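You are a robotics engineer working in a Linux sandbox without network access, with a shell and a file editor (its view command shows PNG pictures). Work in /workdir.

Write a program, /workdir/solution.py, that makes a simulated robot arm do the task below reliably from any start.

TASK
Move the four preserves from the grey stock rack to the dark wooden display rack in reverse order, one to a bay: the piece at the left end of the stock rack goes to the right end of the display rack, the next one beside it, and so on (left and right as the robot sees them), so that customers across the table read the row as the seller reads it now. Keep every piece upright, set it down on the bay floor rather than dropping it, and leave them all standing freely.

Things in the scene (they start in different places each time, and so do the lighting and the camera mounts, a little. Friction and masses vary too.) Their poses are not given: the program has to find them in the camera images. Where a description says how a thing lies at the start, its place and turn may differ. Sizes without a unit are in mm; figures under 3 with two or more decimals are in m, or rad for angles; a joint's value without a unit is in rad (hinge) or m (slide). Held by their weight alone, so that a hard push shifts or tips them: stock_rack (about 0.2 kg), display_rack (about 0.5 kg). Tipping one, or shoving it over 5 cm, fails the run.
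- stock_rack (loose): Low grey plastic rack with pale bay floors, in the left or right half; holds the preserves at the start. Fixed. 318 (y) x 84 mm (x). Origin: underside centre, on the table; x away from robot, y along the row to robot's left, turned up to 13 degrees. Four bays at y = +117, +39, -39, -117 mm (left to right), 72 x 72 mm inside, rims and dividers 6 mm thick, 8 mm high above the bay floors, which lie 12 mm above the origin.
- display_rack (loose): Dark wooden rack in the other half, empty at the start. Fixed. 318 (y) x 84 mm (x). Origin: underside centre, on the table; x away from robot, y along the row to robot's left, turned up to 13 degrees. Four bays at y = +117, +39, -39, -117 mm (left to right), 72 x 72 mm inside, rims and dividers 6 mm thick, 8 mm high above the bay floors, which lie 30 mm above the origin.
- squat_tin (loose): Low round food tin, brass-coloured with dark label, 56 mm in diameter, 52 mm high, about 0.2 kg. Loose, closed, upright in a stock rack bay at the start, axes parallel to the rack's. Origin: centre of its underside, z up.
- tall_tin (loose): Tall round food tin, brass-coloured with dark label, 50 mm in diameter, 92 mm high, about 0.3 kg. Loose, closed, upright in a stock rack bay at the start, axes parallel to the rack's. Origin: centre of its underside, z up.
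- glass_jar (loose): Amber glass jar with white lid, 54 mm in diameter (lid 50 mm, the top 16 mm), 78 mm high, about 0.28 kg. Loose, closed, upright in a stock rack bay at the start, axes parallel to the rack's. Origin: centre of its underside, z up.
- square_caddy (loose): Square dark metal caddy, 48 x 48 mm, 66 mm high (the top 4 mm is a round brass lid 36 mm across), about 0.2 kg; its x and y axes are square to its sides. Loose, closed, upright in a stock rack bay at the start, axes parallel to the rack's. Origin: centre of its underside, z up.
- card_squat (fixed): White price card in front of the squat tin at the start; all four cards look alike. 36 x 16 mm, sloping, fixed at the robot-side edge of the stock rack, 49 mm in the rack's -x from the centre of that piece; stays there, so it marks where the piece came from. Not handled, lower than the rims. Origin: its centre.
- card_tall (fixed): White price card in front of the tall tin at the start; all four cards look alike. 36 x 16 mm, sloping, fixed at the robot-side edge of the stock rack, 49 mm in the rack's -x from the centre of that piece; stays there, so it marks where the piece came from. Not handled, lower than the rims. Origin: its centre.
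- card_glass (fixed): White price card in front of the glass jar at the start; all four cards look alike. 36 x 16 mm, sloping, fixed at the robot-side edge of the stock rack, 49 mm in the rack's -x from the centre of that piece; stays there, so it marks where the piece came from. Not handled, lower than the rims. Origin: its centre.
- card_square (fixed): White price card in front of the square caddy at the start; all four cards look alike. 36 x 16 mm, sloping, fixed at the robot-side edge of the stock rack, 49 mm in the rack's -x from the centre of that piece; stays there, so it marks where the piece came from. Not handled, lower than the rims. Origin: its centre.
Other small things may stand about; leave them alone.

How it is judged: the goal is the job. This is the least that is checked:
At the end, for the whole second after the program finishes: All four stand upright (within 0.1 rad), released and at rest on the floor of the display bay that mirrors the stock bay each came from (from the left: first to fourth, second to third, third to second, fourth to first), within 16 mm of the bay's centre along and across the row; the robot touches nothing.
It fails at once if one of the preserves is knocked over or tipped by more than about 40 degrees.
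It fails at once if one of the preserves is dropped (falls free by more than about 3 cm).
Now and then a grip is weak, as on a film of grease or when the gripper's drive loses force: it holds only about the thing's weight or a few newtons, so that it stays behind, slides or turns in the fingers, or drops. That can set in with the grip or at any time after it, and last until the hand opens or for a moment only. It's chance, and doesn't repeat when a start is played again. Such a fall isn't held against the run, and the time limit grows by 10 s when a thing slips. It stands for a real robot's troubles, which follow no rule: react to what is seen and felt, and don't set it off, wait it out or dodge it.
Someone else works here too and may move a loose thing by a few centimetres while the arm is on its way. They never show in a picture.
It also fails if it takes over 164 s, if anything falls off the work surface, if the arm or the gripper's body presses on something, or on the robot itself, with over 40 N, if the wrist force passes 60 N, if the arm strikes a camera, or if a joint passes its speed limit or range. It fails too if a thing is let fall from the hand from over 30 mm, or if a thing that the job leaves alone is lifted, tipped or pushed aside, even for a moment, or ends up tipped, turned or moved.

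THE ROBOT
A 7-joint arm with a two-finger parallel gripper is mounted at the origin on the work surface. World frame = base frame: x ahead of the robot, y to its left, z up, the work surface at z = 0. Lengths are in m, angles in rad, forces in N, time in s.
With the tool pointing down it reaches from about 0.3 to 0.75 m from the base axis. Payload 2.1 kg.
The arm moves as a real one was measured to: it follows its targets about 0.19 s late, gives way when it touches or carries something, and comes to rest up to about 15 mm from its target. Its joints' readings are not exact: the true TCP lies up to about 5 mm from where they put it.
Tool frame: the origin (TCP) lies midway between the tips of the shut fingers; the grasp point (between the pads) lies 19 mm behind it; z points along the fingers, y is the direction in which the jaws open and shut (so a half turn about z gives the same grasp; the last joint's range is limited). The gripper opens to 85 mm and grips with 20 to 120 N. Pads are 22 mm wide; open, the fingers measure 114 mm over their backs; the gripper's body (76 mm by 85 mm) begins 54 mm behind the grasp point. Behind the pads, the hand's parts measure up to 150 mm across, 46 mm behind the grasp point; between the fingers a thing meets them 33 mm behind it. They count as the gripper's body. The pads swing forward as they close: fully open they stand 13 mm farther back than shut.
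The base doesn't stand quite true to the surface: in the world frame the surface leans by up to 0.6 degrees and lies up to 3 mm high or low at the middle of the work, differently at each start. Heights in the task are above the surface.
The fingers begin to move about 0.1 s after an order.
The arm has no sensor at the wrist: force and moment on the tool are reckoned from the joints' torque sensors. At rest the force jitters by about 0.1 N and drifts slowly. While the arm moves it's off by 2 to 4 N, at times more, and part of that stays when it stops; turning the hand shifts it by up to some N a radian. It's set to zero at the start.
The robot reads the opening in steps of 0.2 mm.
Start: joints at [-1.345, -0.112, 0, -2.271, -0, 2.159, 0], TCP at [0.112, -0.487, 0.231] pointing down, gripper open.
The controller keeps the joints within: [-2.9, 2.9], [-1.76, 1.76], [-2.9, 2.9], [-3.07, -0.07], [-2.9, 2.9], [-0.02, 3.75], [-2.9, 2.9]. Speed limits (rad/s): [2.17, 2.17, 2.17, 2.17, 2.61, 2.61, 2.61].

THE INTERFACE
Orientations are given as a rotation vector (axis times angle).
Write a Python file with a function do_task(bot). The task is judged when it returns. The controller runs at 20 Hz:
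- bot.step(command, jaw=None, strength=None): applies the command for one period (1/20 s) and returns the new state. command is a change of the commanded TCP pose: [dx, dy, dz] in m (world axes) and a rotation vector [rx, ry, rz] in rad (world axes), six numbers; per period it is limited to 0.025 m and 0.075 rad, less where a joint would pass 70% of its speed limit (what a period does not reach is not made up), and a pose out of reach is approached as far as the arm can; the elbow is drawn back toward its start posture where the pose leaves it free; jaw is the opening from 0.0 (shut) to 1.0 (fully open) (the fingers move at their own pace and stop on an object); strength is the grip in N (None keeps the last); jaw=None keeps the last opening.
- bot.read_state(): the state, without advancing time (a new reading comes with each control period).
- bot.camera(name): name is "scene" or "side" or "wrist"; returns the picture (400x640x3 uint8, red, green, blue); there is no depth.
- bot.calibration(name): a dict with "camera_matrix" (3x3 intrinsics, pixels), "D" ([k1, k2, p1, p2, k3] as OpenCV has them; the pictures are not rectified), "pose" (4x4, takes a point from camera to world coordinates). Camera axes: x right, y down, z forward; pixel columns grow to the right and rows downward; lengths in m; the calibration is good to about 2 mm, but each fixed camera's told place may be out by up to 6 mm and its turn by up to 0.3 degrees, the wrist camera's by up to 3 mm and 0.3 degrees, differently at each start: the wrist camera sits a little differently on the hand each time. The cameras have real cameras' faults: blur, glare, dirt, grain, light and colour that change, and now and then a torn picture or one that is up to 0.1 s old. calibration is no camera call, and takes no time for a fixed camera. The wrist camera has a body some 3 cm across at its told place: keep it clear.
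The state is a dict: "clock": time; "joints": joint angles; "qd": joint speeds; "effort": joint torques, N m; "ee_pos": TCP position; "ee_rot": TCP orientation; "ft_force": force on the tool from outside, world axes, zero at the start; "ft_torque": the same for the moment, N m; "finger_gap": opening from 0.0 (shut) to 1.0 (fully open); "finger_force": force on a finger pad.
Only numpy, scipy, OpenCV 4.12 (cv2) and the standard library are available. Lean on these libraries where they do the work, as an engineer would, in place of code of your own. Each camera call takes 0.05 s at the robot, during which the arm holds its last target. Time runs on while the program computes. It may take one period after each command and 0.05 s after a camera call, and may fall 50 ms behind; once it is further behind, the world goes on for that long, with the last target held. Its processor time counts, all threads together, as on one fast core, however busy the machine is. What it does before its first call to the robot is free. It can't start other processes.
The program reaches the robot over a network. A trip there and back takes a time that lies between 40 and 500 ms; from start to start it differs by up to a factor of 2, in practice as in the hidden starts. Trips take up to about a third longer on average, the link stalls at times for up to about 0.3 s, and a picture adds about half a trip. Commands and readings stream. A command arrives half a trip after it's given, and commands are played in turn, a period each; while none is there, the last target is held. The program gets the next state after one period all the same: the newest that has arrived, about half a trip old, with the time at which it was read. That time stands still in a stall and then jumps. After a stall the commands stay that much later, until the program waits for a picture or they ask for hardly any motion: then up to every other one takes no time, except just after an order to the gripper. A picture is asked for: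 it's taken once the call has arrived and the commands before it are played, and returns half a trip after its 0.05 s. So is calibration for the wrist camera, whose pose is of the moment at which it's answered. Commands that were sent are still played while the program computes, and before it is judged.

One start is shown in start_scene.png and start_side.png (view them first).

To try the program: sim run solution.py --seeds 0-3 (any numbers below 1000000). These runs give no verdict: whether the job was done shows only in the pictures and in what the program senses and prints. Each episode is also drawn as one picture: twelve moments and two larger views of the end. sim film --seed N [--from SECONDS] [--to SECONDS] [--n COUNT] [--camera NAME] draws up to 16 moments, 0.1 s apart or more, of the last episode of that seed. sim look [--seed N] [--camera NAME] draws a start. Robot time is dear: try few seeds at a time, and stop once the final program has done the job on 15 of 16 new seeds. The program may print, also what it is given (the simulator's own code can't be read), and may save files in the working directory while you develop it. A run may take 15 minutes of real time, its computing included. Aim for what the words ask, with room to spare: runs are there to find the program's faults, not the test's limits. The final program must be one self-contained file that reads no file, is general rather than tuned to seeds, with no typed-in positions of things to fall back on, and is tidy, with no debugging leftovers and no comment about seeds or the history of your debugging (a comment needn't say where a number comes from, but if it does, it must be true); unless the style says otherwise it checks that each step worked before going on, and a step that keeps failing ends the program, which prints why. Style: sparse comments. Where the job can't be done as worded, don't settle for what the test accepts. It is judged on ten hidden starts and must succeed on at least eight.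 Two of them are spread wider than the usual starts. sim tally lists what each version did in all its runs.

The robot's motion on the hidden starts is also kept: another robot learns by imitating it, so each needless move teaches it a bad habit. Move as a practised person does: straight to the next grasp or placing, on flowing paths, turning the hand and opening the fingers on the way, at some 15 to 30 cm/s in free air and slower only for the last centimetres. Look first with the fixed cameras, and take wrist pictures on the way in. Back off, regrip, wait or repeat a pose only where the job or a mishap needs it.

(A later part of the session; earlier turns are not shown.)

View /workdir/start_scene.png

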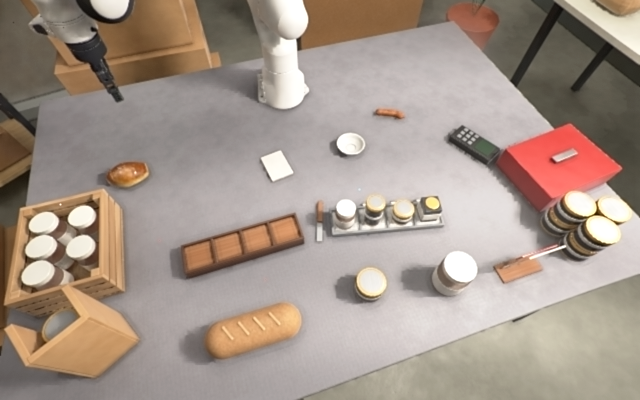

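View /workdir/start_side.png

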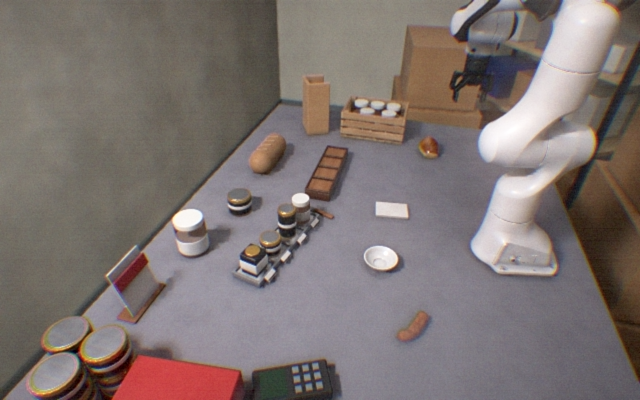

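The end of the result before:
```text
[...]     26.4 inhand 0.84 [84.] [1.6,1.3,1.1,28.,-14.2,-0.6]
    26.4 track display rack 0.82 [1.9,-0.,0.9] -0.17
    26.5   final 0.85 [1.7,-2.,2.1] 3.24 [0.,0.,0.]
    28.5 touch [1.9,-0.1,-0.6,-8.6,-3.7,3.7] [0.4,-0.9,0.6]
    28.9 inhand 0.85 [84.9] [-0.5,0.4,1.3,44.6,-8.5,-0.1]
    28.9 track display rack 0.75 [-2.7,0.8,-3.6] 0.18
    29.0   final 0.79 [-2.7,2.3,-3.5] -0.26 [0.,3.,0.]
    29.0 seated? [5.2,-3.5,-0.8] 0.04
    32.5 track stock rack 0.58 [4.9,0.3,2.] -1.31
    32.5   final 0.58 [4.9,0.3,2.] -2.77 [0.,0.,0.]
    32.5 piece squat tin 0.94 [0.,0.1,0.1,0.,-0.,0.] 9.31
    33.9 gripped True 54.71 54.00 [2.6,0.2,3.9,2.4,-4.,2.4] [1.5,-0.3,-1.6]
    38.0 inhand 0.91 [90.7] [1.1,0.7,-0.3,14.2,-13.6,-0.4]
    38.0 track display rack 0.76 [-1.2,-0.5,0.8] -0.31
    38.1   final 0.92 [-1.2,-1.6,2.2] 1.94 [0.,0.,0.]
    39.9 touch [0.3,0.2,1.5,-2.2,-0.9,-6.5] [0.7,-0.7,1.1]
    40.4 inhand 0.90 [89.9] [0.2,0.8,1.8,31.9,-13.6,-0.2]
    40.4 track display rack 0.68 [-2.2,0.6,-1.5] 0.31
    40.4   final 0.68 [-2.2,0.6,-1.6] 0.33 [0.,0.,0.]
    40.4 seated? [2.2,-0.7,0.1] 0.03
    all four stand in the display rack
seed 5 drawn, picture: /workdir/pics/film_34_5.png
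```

```bash
cd /workdir; python3 t3.py 4 6.3 10; python3 show.py 2; cp z.png z2.png; sim film --seed 4 --from 7 --to 10 --n 12
```

View /workdir/z2.png

View /workdir/pics/film_33_4.png

```text
tool [ 0.     -0.      0.2804  1.    ]
6.33 [611.4 229.7  44.5] [601.8 223.4  41.8] [ 0.5 -0.2  1. ] 83.6 0.0 
6.37 [611.4 229.7  44.5] [602.5 223.7  42.1] [-0.2 -0.1  1.5] 78.3 0.0 
6.42 [611.4 229.7  44.5] [603.2 224.   42.4] [ 0.4 -0.1  1.2] 71.7 0.0 
6.47 [611.4 229.7  44.5] [603.7 224.2  42.6] [0.2 0.9 0.3] 64.8 0.0 
6.51 [611.4 229.7  44.5] [604.1 224.3  42.6] [0.4 0.5 0.6] 58.8 0.0 
6.57 [611.4 229.7  44.5] [604.2 224.6  42.6] [0.7 1.7 3.5] 50.1 0.7 
6.62 [611.4 229.7  44.5] [605.2 225.   43.6] [1.1 0.3 0.2] 47.2 54.1 
6.67 [611.4 229.7  44.5] [605.5 225.2  43.7] [ 1.7  0.7 -1.7] 47.2 54.1 
6.72 [611.4 229.7  45. ] [605.2 224.9  42.9] [-1.3  0.5 10.9] 47.2 56.0 
6.77 [611.4 229.7  46.3] [605.4 225.1  42.9] [0.3 0.3 7. ] 47.2 55.3 
6.82 [611.4 229.7  49.4] [605.5 225.2  42.9] [1.3 0.6 0.3] 47.2 54.6 
6.88 [611.4 229.7  54.2] [605.8 225.3  42.9] [1.  0.6 2.6] 47.2 55.2 
6.92 [611.4 229.7  61.2] [605.9 225.3  42.8] [ 1.3  0.1 -0.4] 47.4 37.4 
6.97 [611.4 229.7  70.2] [605.9 225.4  42.7] [0.8 0.1 1.4] 47.6 21.3 
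7.02 [611.4 229.7  81.1] [606.  225.5  42.7] [0.3 0.1 1.8] 47.6 18.7 
7.07 [611.4 229.7  93. ] [606.2 225.6  42.8] [ 0.9  0.4 -0.6] 47.6 18.5 
7.12 [611.4 229.7 104.8] [606.6 225.8  43.2] [ 1.2  0.6 -2.1] 47.6 18.2 
7.17 [611.4 229.6 115.5] [607.2 226.2  44.4] [ 1.1  0.7 -2.7] 47.6 17.5 
7.22 [611.2 228.2 125.2] [608.3 226.8  46.8] [ 0.7  0.9 -3. ] 47.6 16.1 
7.27 [610.9 224.7 133.7] [609.8 227.5  51.6] [ 0.7  1.1 -2.9] 47.6 13.6 
7.33 [610.4 219.1 141.2] [611.2 227.9  60.3] [ 0.6  2.4 -3.1] 47.6 10.1 
7.37 [609.7 211.3 147.6] [612.1 228.2  68.5] [ 1.   1.6 -2.9] 47.4 12.4 
7.42 [608.8 201.5 153. ] [613.2 228.3  80. ] [-0.   1.4 -1.6] 44.0 0.0 
7.47 [607.7 189.7 157.2] [614.5 228.2  92.8] [ 1.4  1.1 -1.5] 36.2 0.0 
7.53 [606.4 176.5 160.3] [615.5 227.1 108. ] [ 1.5  2.  -0.3] 26.8 0.0 
7.57 [610.8 192.8 149.6] [615.9 225.3 118.2] [ 0.4  1.8 -0.4] 20.1 0.0 
7.62 [615.1 209.1 138.8] [616.3 220.8 131.1] [1.3 1.9 0.1] 10.8 0.0 
7.67 [619.5 225.4 128.1] [616.8 215.1 140.4] [0.5 2.8 0.3] 2.7 0.0 
7.72 [621.8 234.2 122.3] [617.2 208.8 146.7] [1.2 3.5 1. ] 0.2 0.0 
7.77 [621.8 234.2 122.3] [617.3 200.  152.2] [1.5 0.5 1.2] 0.0 0.0 {'jaw': 1.0}
7.83 [621.8 234.2 122.3] [617.8 192.3 154.9] [ 1.5 -2.   2.4] 0.0 0.0 {'jaw': 1.0}
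7.87 [621.8 234.2 122.3] [617.6 190.9 153.9] [ 2.4 -0.8  2.4] 0.0 0.0 {'jaw': 1.0}
7.92 [621.8 234.2 122.3] [616.6 194.  149.7] [ 0.4 -0.9  2.3] 0.0 0.0 {'jaw': 1.0}
7.97 [621.8 234.2 122.3] [615.4 201.2 143.2] [ 1.2 -0.4  0.9] 0.5 0.0 {'jaw': 1.0}
8.02 [621.8 234.2 122.3] [613.9 210.1 135.7] [-0.2  0.9  0.4] 7.1 0.0 {'jaw': 1.0}
8.07 [621.8 234.2 122.3] [612.3 218.7 128.7] [ 1.   2.4 -0.5] 14.4 0.0 {'jaw': 1.0}
8.12 [621.8 234.2 122.3] [610.8 226.5 122.2] [ 0.6  2.2 -1.4] 23.1 0.0 {'jaw': 1.0}
8.17 [621.8 234.2 122.3] [610.2 230.1 119.1] [ 1.4  2.7 -1.6] 29.3 0.0 {'jaw': 1.0}
8.22 [621.8 234.2 122.3] [610.1 232.4 116.8] [ 0.5  3.6 -0.7] 36.9 0.0 {'jaw': 1.0}
8.27 [621.8 234.2 122.3] [610.8 232.8 116.1] [ 0.8  2.9 -0.1] 44.2 0.0 {'jaw': 1.0}
8.32 [621.8 234.2 122.3] [611.8 232.  116.4] [ 0.2  2.5 -0. ] 51.7 0.0 {'jaw': 1.0}
8.38 [621.8 234.2 122.3] [613.4 230.7 117.3] [ 1.4  1.7 -0.3] 60.2 0.0 {'jaw': 1.0}
8.43 [621.8 234.2 122.3] [614.8 229.5 118. ] [ 0.6  2.1 -0.2] 67.3 0.0 {'jaw': 1.0}
8.47 [621.8 234.2 122.3] [615.6 228.8 118.5] [ 0.4  1.8 -0.3] 73.0 0.0 {'jaw': 1.0}
8.53 [621.8 234.2 122.3] [616.4 228.  118.9] [ 0.8  1.6 -0.6] 80.8 0.0 {'jaw': 1.0}
8.57 [621.8 234.2 122.7] [616.7 227.7 119. ] [ 1.   1.3 -0.6] 84.7 0.0 
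8.62 [621.8 234.2 124.1] [616.8 227.6 119.1] [ 1.1  1.  -0.4] 84.9 0.0 
8.67 [621.8 234.2 127.1] [616.8 227.8 119. ] [ 1.   0.8 -0.6] 84.9 0.0 
8.72 [621.8 234.2 131.9] [616.6 228.  118.9] [ 0.8  1.  -0.6] 84.9 0.0 
8.78 [621.8 234.2 138.9] [616.5 228.3 118.9] [ 0.8  0.8 -0.5] 84.9 0.0 
8.82 [621.8 234.2 147.9] [616.4 228.6 118.8] [ 0.6  0.3 -0.7] 84.9 0.0 
8.87 [621.8 234.2 158.6] [616.5 228.9 119. ] [ 0.5  0.4 -0.5] 84.9 0.0 
8.92 [621.8 234.2 170. ] [617.  229.2 119.5] [ 0.2  0.2 -0.1] 84.9 0.0 
8.97 [621.8 234.2 180.9] [618.1 229.8 120.7] [ 0.3  0.3 -1.2] 84.9 0.0 
9.01 [621.8 234.2 190.7] [619.5 230.4 122.5] [-0.3  1.7 -1.4] 84.9 0.0 
9.07 [621.8 234.2 199.2] [621.8 231.2 127.4] [ 0.9  0.7 -1.9] 84.9 0.0 
9.12 [621.8 234.2 206.4] [622.8 231.4 132.3] [ 0.8  2.3 -1.2] 84.9 0.0 
9.17 [621.8 234.2 212.4] [623.8 231.5 140.1] [-0.3  1.  -1.1] 84.9 0.0 
9.22 [621.8 234.2 217.1] [624.6 231.6 149.9] [ 1.6  1.6 -0.6] 84.9 0.0 
9.27 [621.8 234.2 220.4] [625.2 231.7 161. ] [ 0.6  0.1 -1. ] 84.9 0.0 
9.32 [621.8 234.2 222.6] [625.7 231.7 174.5] [1.2 1.4 0.3] 84.9 0.0 
9.37 [621.8 234.2 223.7] [625.8 231.8 183.9] [0.7 1.6 0.5] 84.9 0.0 
9.42 [621.8 234.2 224.2] [625.7 231.8 194.3] [-0.1  1.3  1. ] 84.9 0.0 
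9.47 [621.8 234.2 224.3] [625.3 231.8 204.4] [1.  1.4 1.7] 84.9 0.0 
9.52 [621.8 234.2 224.3] [625.  231.8 210.1] [1.2 1.1 1.4] 84.9 0.0 
9.57 [621.8 234.2 224.3] [624.6 231.8 215.2] [ 0.8 -0.   1. ] 84.9 0.0 
9.62 [621.8 234.2 224.3] [624.3 231.7 218.8] [1.2 0.6 0.9] 84.9 0.0 
9.68 [621.8 234.2 224.3] [624.1 231.7 220.1] [2.1 1.6 0.5] 84.9 0.0 
9.72 [621.8 234.2 224.3] [624.  231.7 220.4] [ 1.8  1.5 -0.2] 84.9 0.0 
9.77 [621.8 234.2 224.3] [623.8 231.5 220.2] [ 1.5  1.3 -0.8] 84.9 0.0 
9.82 [621.8 234.2 224.3] [623.8 231.4 220.2] [ 2.2  0.9 -0.7] 84.9 0.0 
9.87 [621.8 234.2 224.3] [623.7 231.2 220.1] [ 1.9  1.  -0.3] 84.9 0.0 
9.92 [621.8 234.2 224.3] [623.7 231.2 220. ] [ 1.6  1.2 -0.5] 84.9 0.0 
9.96 [621.8 234.2 224.3] [623.7 231.1 220. ] [ 1.8  1.2 -0.3] 84.9 0.0 
picture: /workdir/pics/part_0_4.png
```

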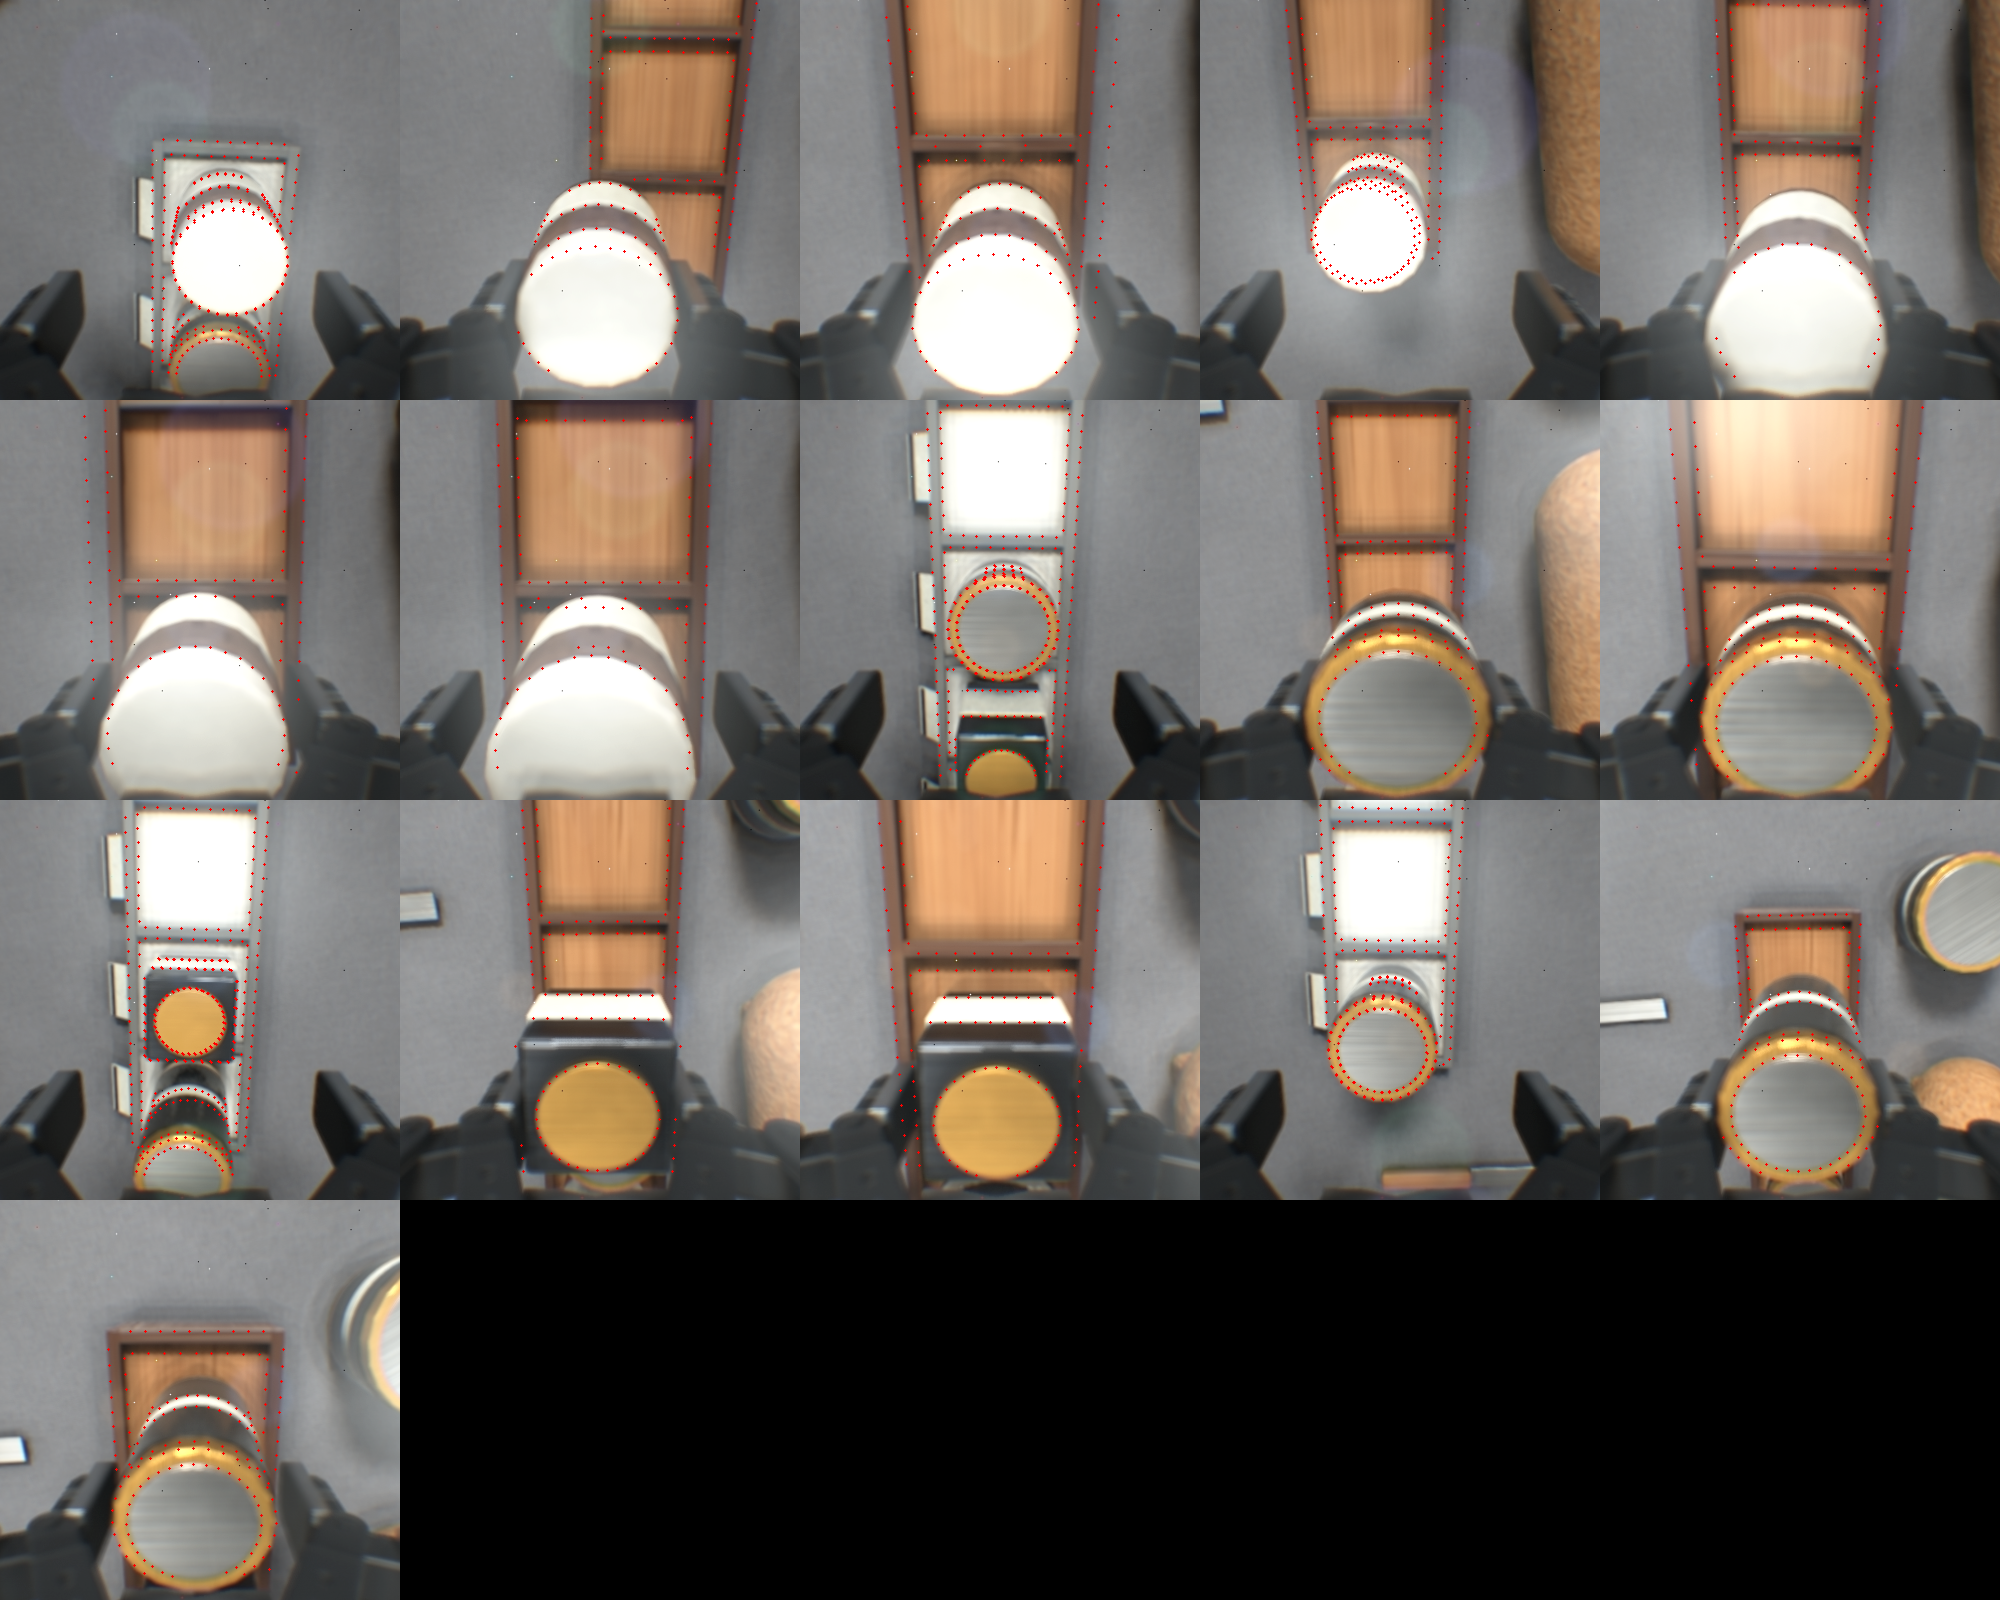

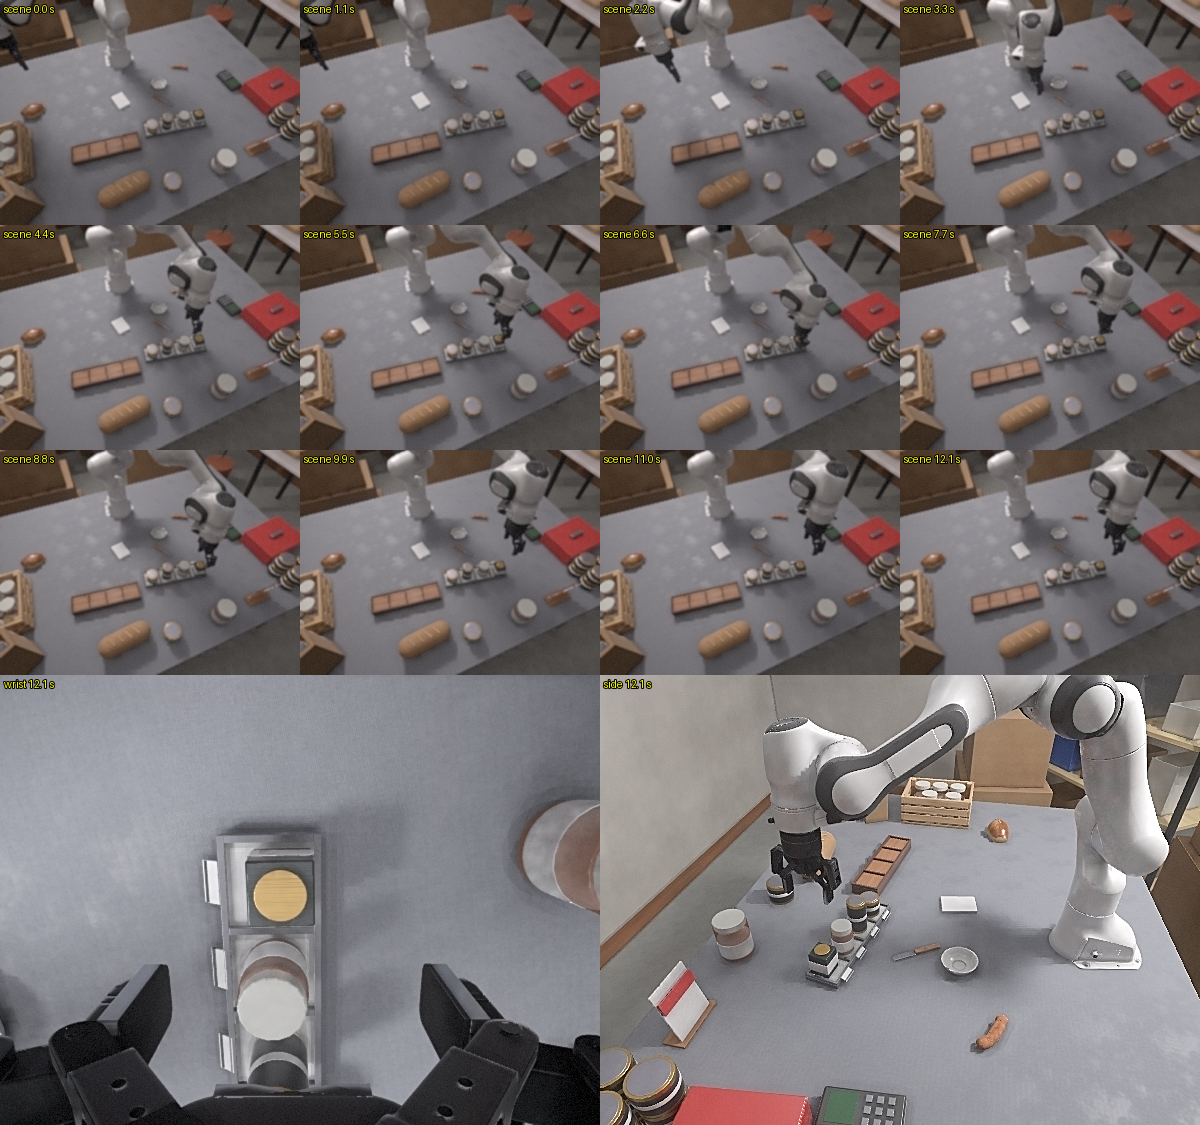

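```bash
cd /workdir; cat > replay.py <<'E'
import pickle,sys,time
exec(open('vis.py').read()+open('mot.py').read()+open('job.py').read())
from dbg import *
np.set_printoptions(suppress=True,linewidth=170,precision=1)
VERB=True;VIEWS=[]
def D(*a):
    f=lambda x: np.array2string(np.asarray(x),precision=1,suppress_small=True,separator=',').replace(' ','') if isinstance(x,np.ndarray) else ('%.2f'%x if isinstance(x,(float,np.floating)) else str(x))
    if VERB: print('   ',*map(f,a))
def DV(v,t,o=()): pass
class RB:
    def __init__(s,seed):
        s.L=pickle.load(open(f'data/r{seed}.pkl','rb'));s.s=s.L['wrist_state'];s.i=0
        s.w=[p for p in s.L['pics'] if p[0]=='wrist']
    def calibration(s,n): return s.L[n]
    def read_state(s): return s.s
    def camera(s,n):
        if n=='wrist': p=s.w[s.i];s.s=p[2];s.k=p[3];return p[1]
        c=[p for p in s.L['pics'] if p[0]==n];return min(c,key=lambda p:abs(p[2]['clock']-s.s['clock']))[1]
    def grip(s):
        s.s=next(x[2] for x in s.L['steps'][s.k:] if x[2]['finger_force']>40)
E
cat > cal.py <<'E'
exec(open('replay.py').read());VERB=False
res={}
def measure(view,piece,tag):
    k=piece.kind;p=Piece(k._replace(bands=()),piece.pose.copy())
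    if tag!='pick': p.pose=pose_of(to_world(p.pose,UP*k.height)-hand0[:3,:3]@UP*k.height)@hand0
    full=p.edges
    p.edges=lambda e:(lambda r:r[r[:,9:].any(1)&(r[:,2]>k.height-.003)])(full(e))
    view.refine([p],(),np.array([.01,.01,.01,0,0,0]),(6,4,3))
    out=[]
    for r,z,st in k.bands:
        q=Piece(k._replace(rings=(),bands=((r,z,st),)),p.pose);f=q.edges
        q.edges=lambda e:(lambda r:r[r[:,8]==1])(f(e))
        o=view.outline([q])
        if len(o[0])<8: out.append(np.nan);continue
        dz=np.arange(-.007,.007,.00025);at=view.project(o[0]+dz[:,None,None]*p.pose[:3,2]);out.append((z+dz[view.response(at,o[1],o[2])[0].mean(1).argmax()])*1e3)
    res.setdefault((k.name,tag),[]).append(out+[(p.pose[2,3]-piece.pose[2,3])*1e3])
for sd in (3,1,5,0):
    b=RB(sd);j=Job(b)
    for i,p in enumerate(j.pieces):
        b.i=3*i;j.find_standing(p);measure(j.arm.look('wrist'),p,'pick');b.grip();j.arm.state=b.s
        j.in_hand=ih=np.linalg.inv(j.arm.pose)@p.pose;del j.support[p]
        b.i+=1;v=j.arm.look('wrist');hand0=j.arm.pose@ih;hand0[:3,3]=0;j.find_held(v,p);measure(v,p,'held')
for k in sorted(res): print(k,np.array(res[k]).T.tolist() and '');print(np.array(res[k]).T)
E
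python3 cal.py
```

```text
left to right: squat tin, square caddy, tall tin, glass jar
left to right: tall tin, squat tin, square caddy, glass jar
left to right: glass jar, square caddy, tall tin, squat tin
left to right: squat tin, glass jar, tall tin, square caddy
('glass jar', 'held') 
[[64.2 62.5 63.8 64.2]
 [47.  45.3 45.3 51. ]
 [ nan 11.   nan  nan]
 [ 0.9  0.4  1.5  1.2]]
('glass jar', 'pick') 
[[63.8 63.5 63.8  nan]
 [46.5 46.3  nan  nan]
 [ nan  nan  nan  nan]
 [ 4.1  4.4  1.6  5.1]]
('square caddy', 'held') 
[[45.5 45.3 44.  47.3]
 [15.5 16.  12.3 13.3]
 [ 0.6  0.5 -0.1  0.2]]
('square caddy', 'pick') 
[[47.  45.8 45.3 50.3]
 [20.5 18.8 17.3 19.3]
 [ 3.9  3.9  4.4  4.5]]
('squat tin', 'held') 
[[50.8 52.  50.8 51. ]
 [32.8 32.3 32.3 39.8]
 [18.  18.3 17.5 26. ]
 [-0.4 -0.5 -0.6  0.7]]
('squat tin', 'pick') 
[[49.5 49.  49.3  nan]
 [34.   nan 30.5  nan]
 [ nan  nan 16.3  nan]
 [ 0.7  0.1 -0.4  1.8]]
('tall tin', 'held') 
[[90.8 91.2 90.8 82.7]
 [51.3 49.  48.2 51. ]
 [37.3 35.5 34.  33. ]
 [-0.3 -1.1 -0.9 -1.6]]
('tall tin', 'pick') 
[[89.  90.5 90.2  nan]
 [51.5 49.5 48.8  nan]
 [ nan  nan  nan  nan]
 [ 0.1 -0.7 -0.2  0.1]]
```

```bash
cd /workdir; python3 - <<'E'
s=open('vis.py').read()
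a=s.index("# rings:");b=s.index("def pose_of")
s=s[:a]+'''# rings: (radius, height of top, height of foot, step going outward)
# bands: (radius, height, step going upward)
Kind = namedtuple("Kind", "name radius height square rings bands")
KINDS = (
    Kind("squat tin", 0.028, 0.052, False,
         ((0.028, 0.051, 0.047, COOLER), (0.0235, 0.052, 0.052, WARMER)),
         ((0.0285, 0.0335, DARKER), (0.0285, 0.0195, LIGHTER))),
    Kind("tall tin", 0.025, 0.092, False,
         ((0.025, 0.091, 0.087, COOLER), (0.0205, 0.092, 0.092, WARMER)),
         ((0.0255, 0.052, DARKER), (0.0255, 0.038, LIGHTER))),
    Kind("glass jar", 0.027, 0.078, False,
         ((0.0253, 0.077, 0.064, DARKER),),
         ((0.0273, 0.047, TO_AMBER), (0.0273, 0.012, FROM_AMBER))),
    Kind("square caddy", 0.024, 0.066, True,
         ((0.0184, 0.066, 0.063, FROM_BRASS),),
         ((0.0243, 0.046, DARKER), (0.0243, 0.015, LIGHTER))),
)


'''+s[b:]
s=s.replace('''            for i, (radius, z, step) in enumerate(kind.rings):
                rows.append(samples(self.OUT * radius + UP * z, self.ALONG, self.OUT, step))
''','''            for radius, top, foot, step in kind.rings:
                z = np.where(self.OUT @ eye > radius, foot, top)[:, None]
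                rows.append(samples(self.OUT * radius + UP * z, self.ALONG, self.OUT, step))
''')
s=s.replace("TO_BRASS, FROM_BRASS = (0.7, 0.7), (-0.7, -0.7)\nFROM_WOOD = (-0.5, -0.87)","FROM_BRASS, FROM_WOOD = (-0.7, -0.7), (-0.5, -0.87)")
s=s.replace('''                rows.append(line(a + shift, b + shift, out, self.inline))''','''                spacing = 0.004 if out[1] else 0.012
                rows.append(line(a + shift, b + shift, out, self.inline, spacing))''').replace("np.negative(self.inline), 0.016)","np.negative(self.inline), 2 * spacing)")
s=s.replace('''def shift_grid(reach, spacing):
    axis = np.arange(-round(reach / spacing), round(reach / spacing) + 1) * spacing
    return np.stack(np.meshgrid(axis, axis, [0.0],''','''def shift_grid(reach, spacing, heights=(0.0,)):
    axis = np.arange(-round(reach / spacing), round(reach / spacing) + 1) * spacing
    return np.stack(np.meshgrid(axis, axis, heights,''')
open('vis.py','w').write(s)
s=open('job.py').read()
s=s.replace('''        view.search(things, held, shift_grid(reach, 0.0025))
        score = view.refine(things, held, UPRIGHT, (6, 4))
''','''        score = view.match(things, held, reach)
''').replace('''            view.search(things, held, shift_grid(0.025, 0.0025))
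            score = view.refine(things, held, UPRIGHT, (6, 4))
''','''            score = view.match(things, held, 0.025)
''').replace("LOOSE * [1, 1, 1, 0.5, 0.2, 0.2], (8, 5, 3)","LOOSE * [1, 1, 1, 0.1, 0.1, 0.1], (8, 5, 3)")
s=s.replace("UPRIGHT = np.array([0.01, 0.01, 0.004, 0, 0, 0.1])\n","")
open('job.py','w').write(s)
s=open('vis.py').read()
s=s.replace('''

def shift_grid''','''
    def match(self, things, others, reach):
        """Finds upright things within 'reach' of where they are thought to be."""
        self.search(things, others, shift_grid(reach, 0.0025))
        level = min(0.004, max(-0.004, things[0].level)) - things[0].level
        self.search(things, others, shift_grid(0.005, 0.00125, level + np.arange(-3, 4) * 0.0025))
        return self.refine(things, others, UPRIGHT, (5, 3))


def shift_grid''').replace("        level = min(0.004, max(-0.004, things[0].level)) - things[0].level\n","").replace("level + np.arange(-3","np.arange(-3")
s=s.replace("FLAT = np.array([0.01, 0.01, 0, 0, 0, 0.1])\n\n\n","").replace("# Expected step","""# How far a fit may shift (x, y, z) and turn (about x, y, z) a thing.
FLAT = np.array([0.01, 0.01, 0, 0, 0, 0.1])
UPRIGHT = np.array([0.01, 0.01, 0.003, 0, 0, 0.1])
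LOOSE = np.array([0.008, 0.008, 0.006, 0.1, 0.1, 0.1])

# Expected step""")
open('vis.py','w').write(s)
s=open('job.py').read().replace("LOOSE = np.array([0.008, 0.008, 0.006, 0.1, 0.1, 0.1])\n","");open('job.py','w').write(s)
E
cat > t6.py <<'E'
exec(open('replay.py').read());VERB=False
ims=[]
for sd in map(int,sys.argv[1:]):
    b=RB(sd);j=Job(b);off=0
    for i,p in enumerate(j.pieces):
        if sd==2 and i==1: off=4
        b.i=3*i+off;t=time.process_time();j.find_standing(p);t=time.process_time()-t;sc=j.arm.look('wrist').score([p],j.others(p));b.grip();j.arm.state=b.s
        j.in_hand=np.linalg.inv(j.arm.pose)@p.pose;j.in_hand[1,3]=0;del j.support[p];z=p.pose[2,3]
        print(sd,p.name[-5:],'%.2f t%.2f z%5.1f'%(sc,t,z*1e3),end=' | ')
        for m in (0,1):
            b.i+=1;v=j.arm.look('wrist');ih=j.in_hand;t=time.process_time();j.find_held(v,p);j.track(v,j.display,[p],(.05,.012)[m]);t=time.process_time()-t
            print('t%.2f %.2f'%(t,v.score([p])),difference(p.pose,j.arm.pose@ih)[:5]*1e3,'%.2f'%v.score([j.display],[p]),j.display.pose[:3,3]*1e3,j.display.shade[:2]*1e3,end=' | ')
            ims.append(draw(v,[j.display,p],(),None,k=1)[:300,170:470])
        print(to_local(j.display.bay(3-i),p.pose[:3,3])*1e3);j.support[p]=j.display
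sheet(ims,8)
E
python3 t6.py 0 1 2 3 5; sed -i "s/Rack('stock',.012,ANY),Rack('display',.03,(.4,-.9))/Rack('stock',.012,ANY,DARKER),Rack('display',.03,COOLER,FROM_WOOD)/; s/ps,sc,f=/f=0;ps,sc=/" t1.py; cp z.png z2.png; python3 t1.py
```

View /workdir/z2.png

```text
left to right: squat tin, glass jar, tall tin, square caddy
0 t tin 0.63 t0.07 z 19.8 | t0.08 0.70 [ 1.3 -0.1 -1.9  1.7 -1.9] 0.74 [ 551.1 -171.1    5.1] [0. 0.] | t0.12 0.63 [-0.4  1.1  2.2 -4.1 -0.4] 0.67 [ 549.3 -171.1    1.3] [0. 0.] | [ 3.7  3.8 -0.4]
0 s jar 0.61 t0.08 z 20.4 | t0.14 0.61 [ 0.3  2.9  2.   8.1 -4.7] 0.80 [ 549.7 -168.5    3.2] [0. 0.] | t0.14 0.58 [ 0.1 -0.  -0.5  2.8  1.1] 0.72 [ 549.3 -172.5    4. ] [0. 0.] | [6.  7.8 1.9]
0 l tin 0.79 t0.08 z 19.2 | t0.11 0.79 [ 1.   1.3 -1.1  5.3 -2.2] 0.77 [ 547.5 -164.7    3.5] [0. 5.] | t0.09 0.76 [ 0.   0.3  3.2  2.7 -1.6] 0.80 [ 546.2 -164.9    0.8] [0. 5.] | [ 4.6 -1.6  1. ]
0 caddy 0.77 t0.06 z 17.0 | t0.10 0.76 [ 0.6  3.6  3.9 21.1  0.8] 0.79 [ 545.5 -169.4    0.9] [0. 0.] | t0.11 0.60 [0.4 0.5 2.2 4.3 0.2] 0.71 [ 544.3 -165.4    1. ] [0. 5.] | [4.4 0.6 4.6]
left to right: tall tin, squat tin, square caddy, glass jar
1 l tin 0.95 t0.07 z  9.3 | t0.09 0.83 [-1.5  2.3  2.5  2.4 -1.8] 0.79 [635.5 307.4   2.3] [-5.  3.] | t0.07 0.83 [-0.6 -0.9  1.8 24.7 -3.2] 0.73 [633.6 308.7  -3.7] [-5.  3.] | [  2.6 -10.5  -2. ]
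1 t tin 0.96 t0.06 z 10.5 | t0.07 0.87 [-2.2  0.4  1.5 -4.  -0.2] 0.77 [633.6 306.5   1.8] [-5.  0.] | t0.07 0.83 [-0.1  0.2  2.6  8.9 -4. ] 0.68 [630.8 309.2  -2.8] [-5.  0.] | [ 3.5 -5.6 -1.4]
1 caddy 0.88 t0.06 z 11.9 | t0.08 0.81 [-2.1  0.5 -1.7  5.1 -0.4] 0.76 [632.3 308.6   3.5] [-5.  0.] | t0.13 0.69 [-0.1 -0.2  2.9 13.2 -1.7] 0.73 [628.6 310.2  -4.4] [-5.  0.] | [ 3.3 -2.2  0.4]
1 s jar 0.90 t0.05 z  5.8 | t0.17 0.68 [-2.4 -0.1  6.   0.7  2.1] 0.80 [630.8 305.5   3. ] [-5.  0.] | t0.14 0.76 [  -2.2  -30.2    9.  -427.2   31.9] 0.59 [627.1 309.9  -3.6] [-5.  0.] | [  4.4 -35.7   4.5]
left to right: glass jar, squat tin, square caddy, tall tin
2 s jar 0.82 t0.07 z 12.6 | t0.09 0.85 [  2.1   3.5   3.2  12.3 -10.3] 0.74 [ 665.7 -158.9    3. ] [0. 0.] | t0.08 0.81 [-0.1  0.4  3.2 13.5 -6.5] 0.76 [ 662.4 -160.2   -7.4] [0. 0.] | [2.5 1.  1.3]
2 t tin 0.96 t0.07 z  8.9 | t0.08 0.91 [ 0.9  3.5  5.2  3.4 -2.3] 0.83 [ 663.7 -156.5   -1.7] [0. 0.] | t0.06 0.87 [-0.3  0.5  2.9  5.4 -1.4] 0.67 [ 660.7 -158.8   -5.3] [0. 0.] | [ 1.7  2.2 -0.1]
2 caddy 0.91 t0.07 z 10.1 | t0.08 0.80 [ 1.1  4.2  6.9 11.2 -2.4] 0.82 [ 662.3 -156.8   -0.3] [0. 0.] | t0.13 0.70 [-0.3 -0.1  2.5 13.3 -3.3] 0.71 [ 659.1 -157.5   -6.8] [0. 0.] | [2.3 3.4 2.4]
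2 l tin 0.88 t0.05 z  6.2 | t0.09 0.87 [ 1.   2.8  5.6 13.9 -7.2] 0.80 [ 660.2 -157.6   -0.3] [0. 0.] | t0.08 0.86 [-0.9 -0.2  2.1 13.  -6.9] 0.72 [ 658.3 -155.    -4.2] [0. 3.] | [ 1.1 -3.1  0.6]
left to right: squat tin, square caddy, tall tin, glass jar
3 t tin 0.93 t0.06 z  9.3 | t0.07 0.89 [ 0.1  1.4  1.7 -2.7  1. ] 0.72 [470.7 297.1  -7.4] [0. 0.] | t0.06 0.88 [-0.4 -0.4  0.5  6.9  2.8] 0.67 [471.7 299.7   1. ] [ 3. -3.] | [ 3.3 -5.2 -3. ]
3 caddy 0.85 t0.07 z 12.5 | t0.08 0.86 [ 0.5  1.8  1.  14.  -3.6] 0.68 [471.  296.3   3.7] [3. 0.] | t0.07 0.71 [ 0.3  0.2  1.7 12.5 -2.7] 0.71 [470.1 303.3  -0.7] [3. 5.] | [ 5.4 -4.7 -0.1]
3 l tin 0.95 t0.06 z  5.7 | t0.10 0.83 [-0.2 -0.5  5.6 -4.1  0.3] 0.77 [471.1 303.3   5.2] [3. 5.] | t0.08 0.83 [-0.2 -1.   1.2 11.8 -5.3] 0.74 [468.6 304.3   1.7] [3. 5.] | [ 7.6 -6.3 -2.2]
3 s jar 0.83 t0.06 z  8.8 | t0.09 0.74 [ 0.   0.7  2.6  3.  -2.3] 0.86 [468.3 299.4   1.8] [3. 0.] | t0.10 0.73 [ 0.8 -0.2  2.1 12.  -3.4] 0.70 [466.2 303.2   1.2] [3. 3.] | [ 8.4 -4.1  0. ]
left to right: glass jar, square caddy, tall tin, squat tin
5 s jar 0.91 t0.07 z  8.8 | t0.08 0.78 [ 1.4  3.2  2.7  9.3 -5.3] 0.84 [565.5 333.1   1.7] [0. 3.] | t0.13 0.70 [-0.   0.2  1.9 16.  -4.7] 0.82 [562.8 335.5  -0.9] [0. 3.] | [ 0.9 -3.6 -0.1]
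5 caddy 0.92 t0.08 z  4.2 | t0.10 0.78 [ 1.4  3.8  9.9  1.5 -0.6] 0.71 [563.  333.9   3.6] [0. 0.] | t0.14 0.63 [-0.   0.3  1.6  3.4 -0.9] 0.79 [561.  336.7   1.2] [0. 3.] | [ 2.9 -2.7  1.6]
5 l tin 0.94 t0.06 z  5.2 | t0.10 0.78 [ 0.8 -0.2  3.6  7.1 -4.4] 0.81 [562.  334.    4.5] [0. 0.] | t0.07 0.79 [-0.4 -0.5  2.6 21.5 -8.1] 0.79 [560.  337.2   0.1] [0. 3.] | [ 5.1 -7.  -0.6]
5 t tin 0.83 t0.06 z  2.8 | t0.08 0.86 [ 0.8  1.1  5.5  0.4 -2.1] 0.91 [558.6 335.8   2.5] [0. 0.] | t0.08 0.85 [-0.2 -0.2  1.9  7.2 -4.3] 0.69 [556.6 337.1   1. ] [0. 0.] | [ 1.7 -3.3 -1.2]
0 ['t tin', 's jar', 'l tin', 'caddy'] 0.37 0 [0.515 0.314] -13 [ 0.536 -0.162] 6 0.7
1 ['l tin', 't tin', 'caddy', 's jar'] 0.47 0 [ 0.504 -0.119] 11 [0.634 0.308] -2 0.56
2 ['s jar', 't tin', 'caddy', 'l tin'] 0.6 0 [0.495 0.234] -10 [ 0.641 -0.14 ] -11 0.55
3 ['t tin', 'caddy', 'l tin', 's jar'] 0.57 0 [ 0.51  -0.099] 3 [0.48  0.276] -8 0.55
4 ['caddy', 's jar', 'l tin', 't tin'] 0.55 0 [0.571 0.112] -10 [ 0.568 -0.246] -8 0.58
5 ['s jar', 'caddy', 'l tin', 't tin'] 0.56 0 [ 0.586 -0.098] -6 [0.553 0.333] -11 0.63
6 ['t tin', 'l tin', 'caddy', 's jar'] 0.44 0 [0.535 0.294] -4 [ 0.559 -0.195] -4 0.5
7 ['l tin', 'caddy', 't tin', 's jar'] 0.61 0 [ 0.588 -0.15 ] -8 [0.616 0.342] 8 0.51
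8 ['t tin', 'l tin', 's jar', 'caddy'] 0.55 0 [0.463 0.323] 6 [ 0.613 -0.206] -4 0.49
9 ['t tin', 's jar', 'caddy', 'l tin'] 0.45 0 [ 0.52  -0.288] 5 [0.662 0.226] 11 0.49
10 ['caddy', 'l tin', 't tin', 's jar'] 0.47 0 [0.585 0.213] -9 [ 0.491 -0.281] 8 0.5
11 ['caddy', 't tin', 's jar', 'l tin'] 0.5 0 [0.505 0.299] -13 [ 0.561 -0.263] -9 0.49
12 ['t tin', 'l tin', 's jar', 'caddy'] 0.51 0 [ 0.589 -0.319] -8 [0.569 0.32 ] -10 0.46
13 ['t tin', 'l tin', 's jar', 'caddy'] 0.51 0 [ 0.461 -0.193] -6 [0.454 0.193] -13 0.49
14 ['t tin', 's jar', 'l tin', 'caddy'] 0.64 0 [ 0.457 -0.31 ] 10 [0.441 0.122] 6 0.5
15 ['s jar', 't tin', 'caddy', 'l tin'] 0.61 0 [0.479 0.204] -12 [ 0.465 -0.281] -4 0.51
16 ['s jar', 'caddy', 'l tin', 't tin'] 0.46 0 [ 0.604 -0.261] -5 [0.437 0.125] 9 0.51
17 ['t tin', 'l tin', 's jar', 'caddy'] 0.43 0 [0.5   0.121] -3 [ 0.452 -0.254] 3 0.5
18 ['l tin', 't tin', 'caddy', 's jar'] 0.5 0 [ 0.641 -0.152] -10 [0.463 0.264] 2 0.5
19 ['caddy', 'l tin', 't tin', 's jar'] 0.62 0 [ 0.541 -0.09 ] -12 [0.62  0.261] 1 0.57
20 ['s jar', 't tin', 'l tin', 'caddy'] 0.42 0 [ 0.488 -0.168] 1 [0.449 0.193] 12 0.54
21 ['t tin', 's jar', 'l tin', 'caddy'] 0.48 0 [0.476 0.2  ] -10 [ 0.6   -0.091] -10 0.57
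22 ['caddy', 'l tin', 't tin', 's jar'] 0.64 0 [ 0.518 -0.193] 2 [0.622 0.156] 8 0.56
23 ['caddy', 's jar', 't tin', 'l tin'] 0.65 0 [0.595 0.212] -10 [ 0.65  -0.245] -8 0.57
```

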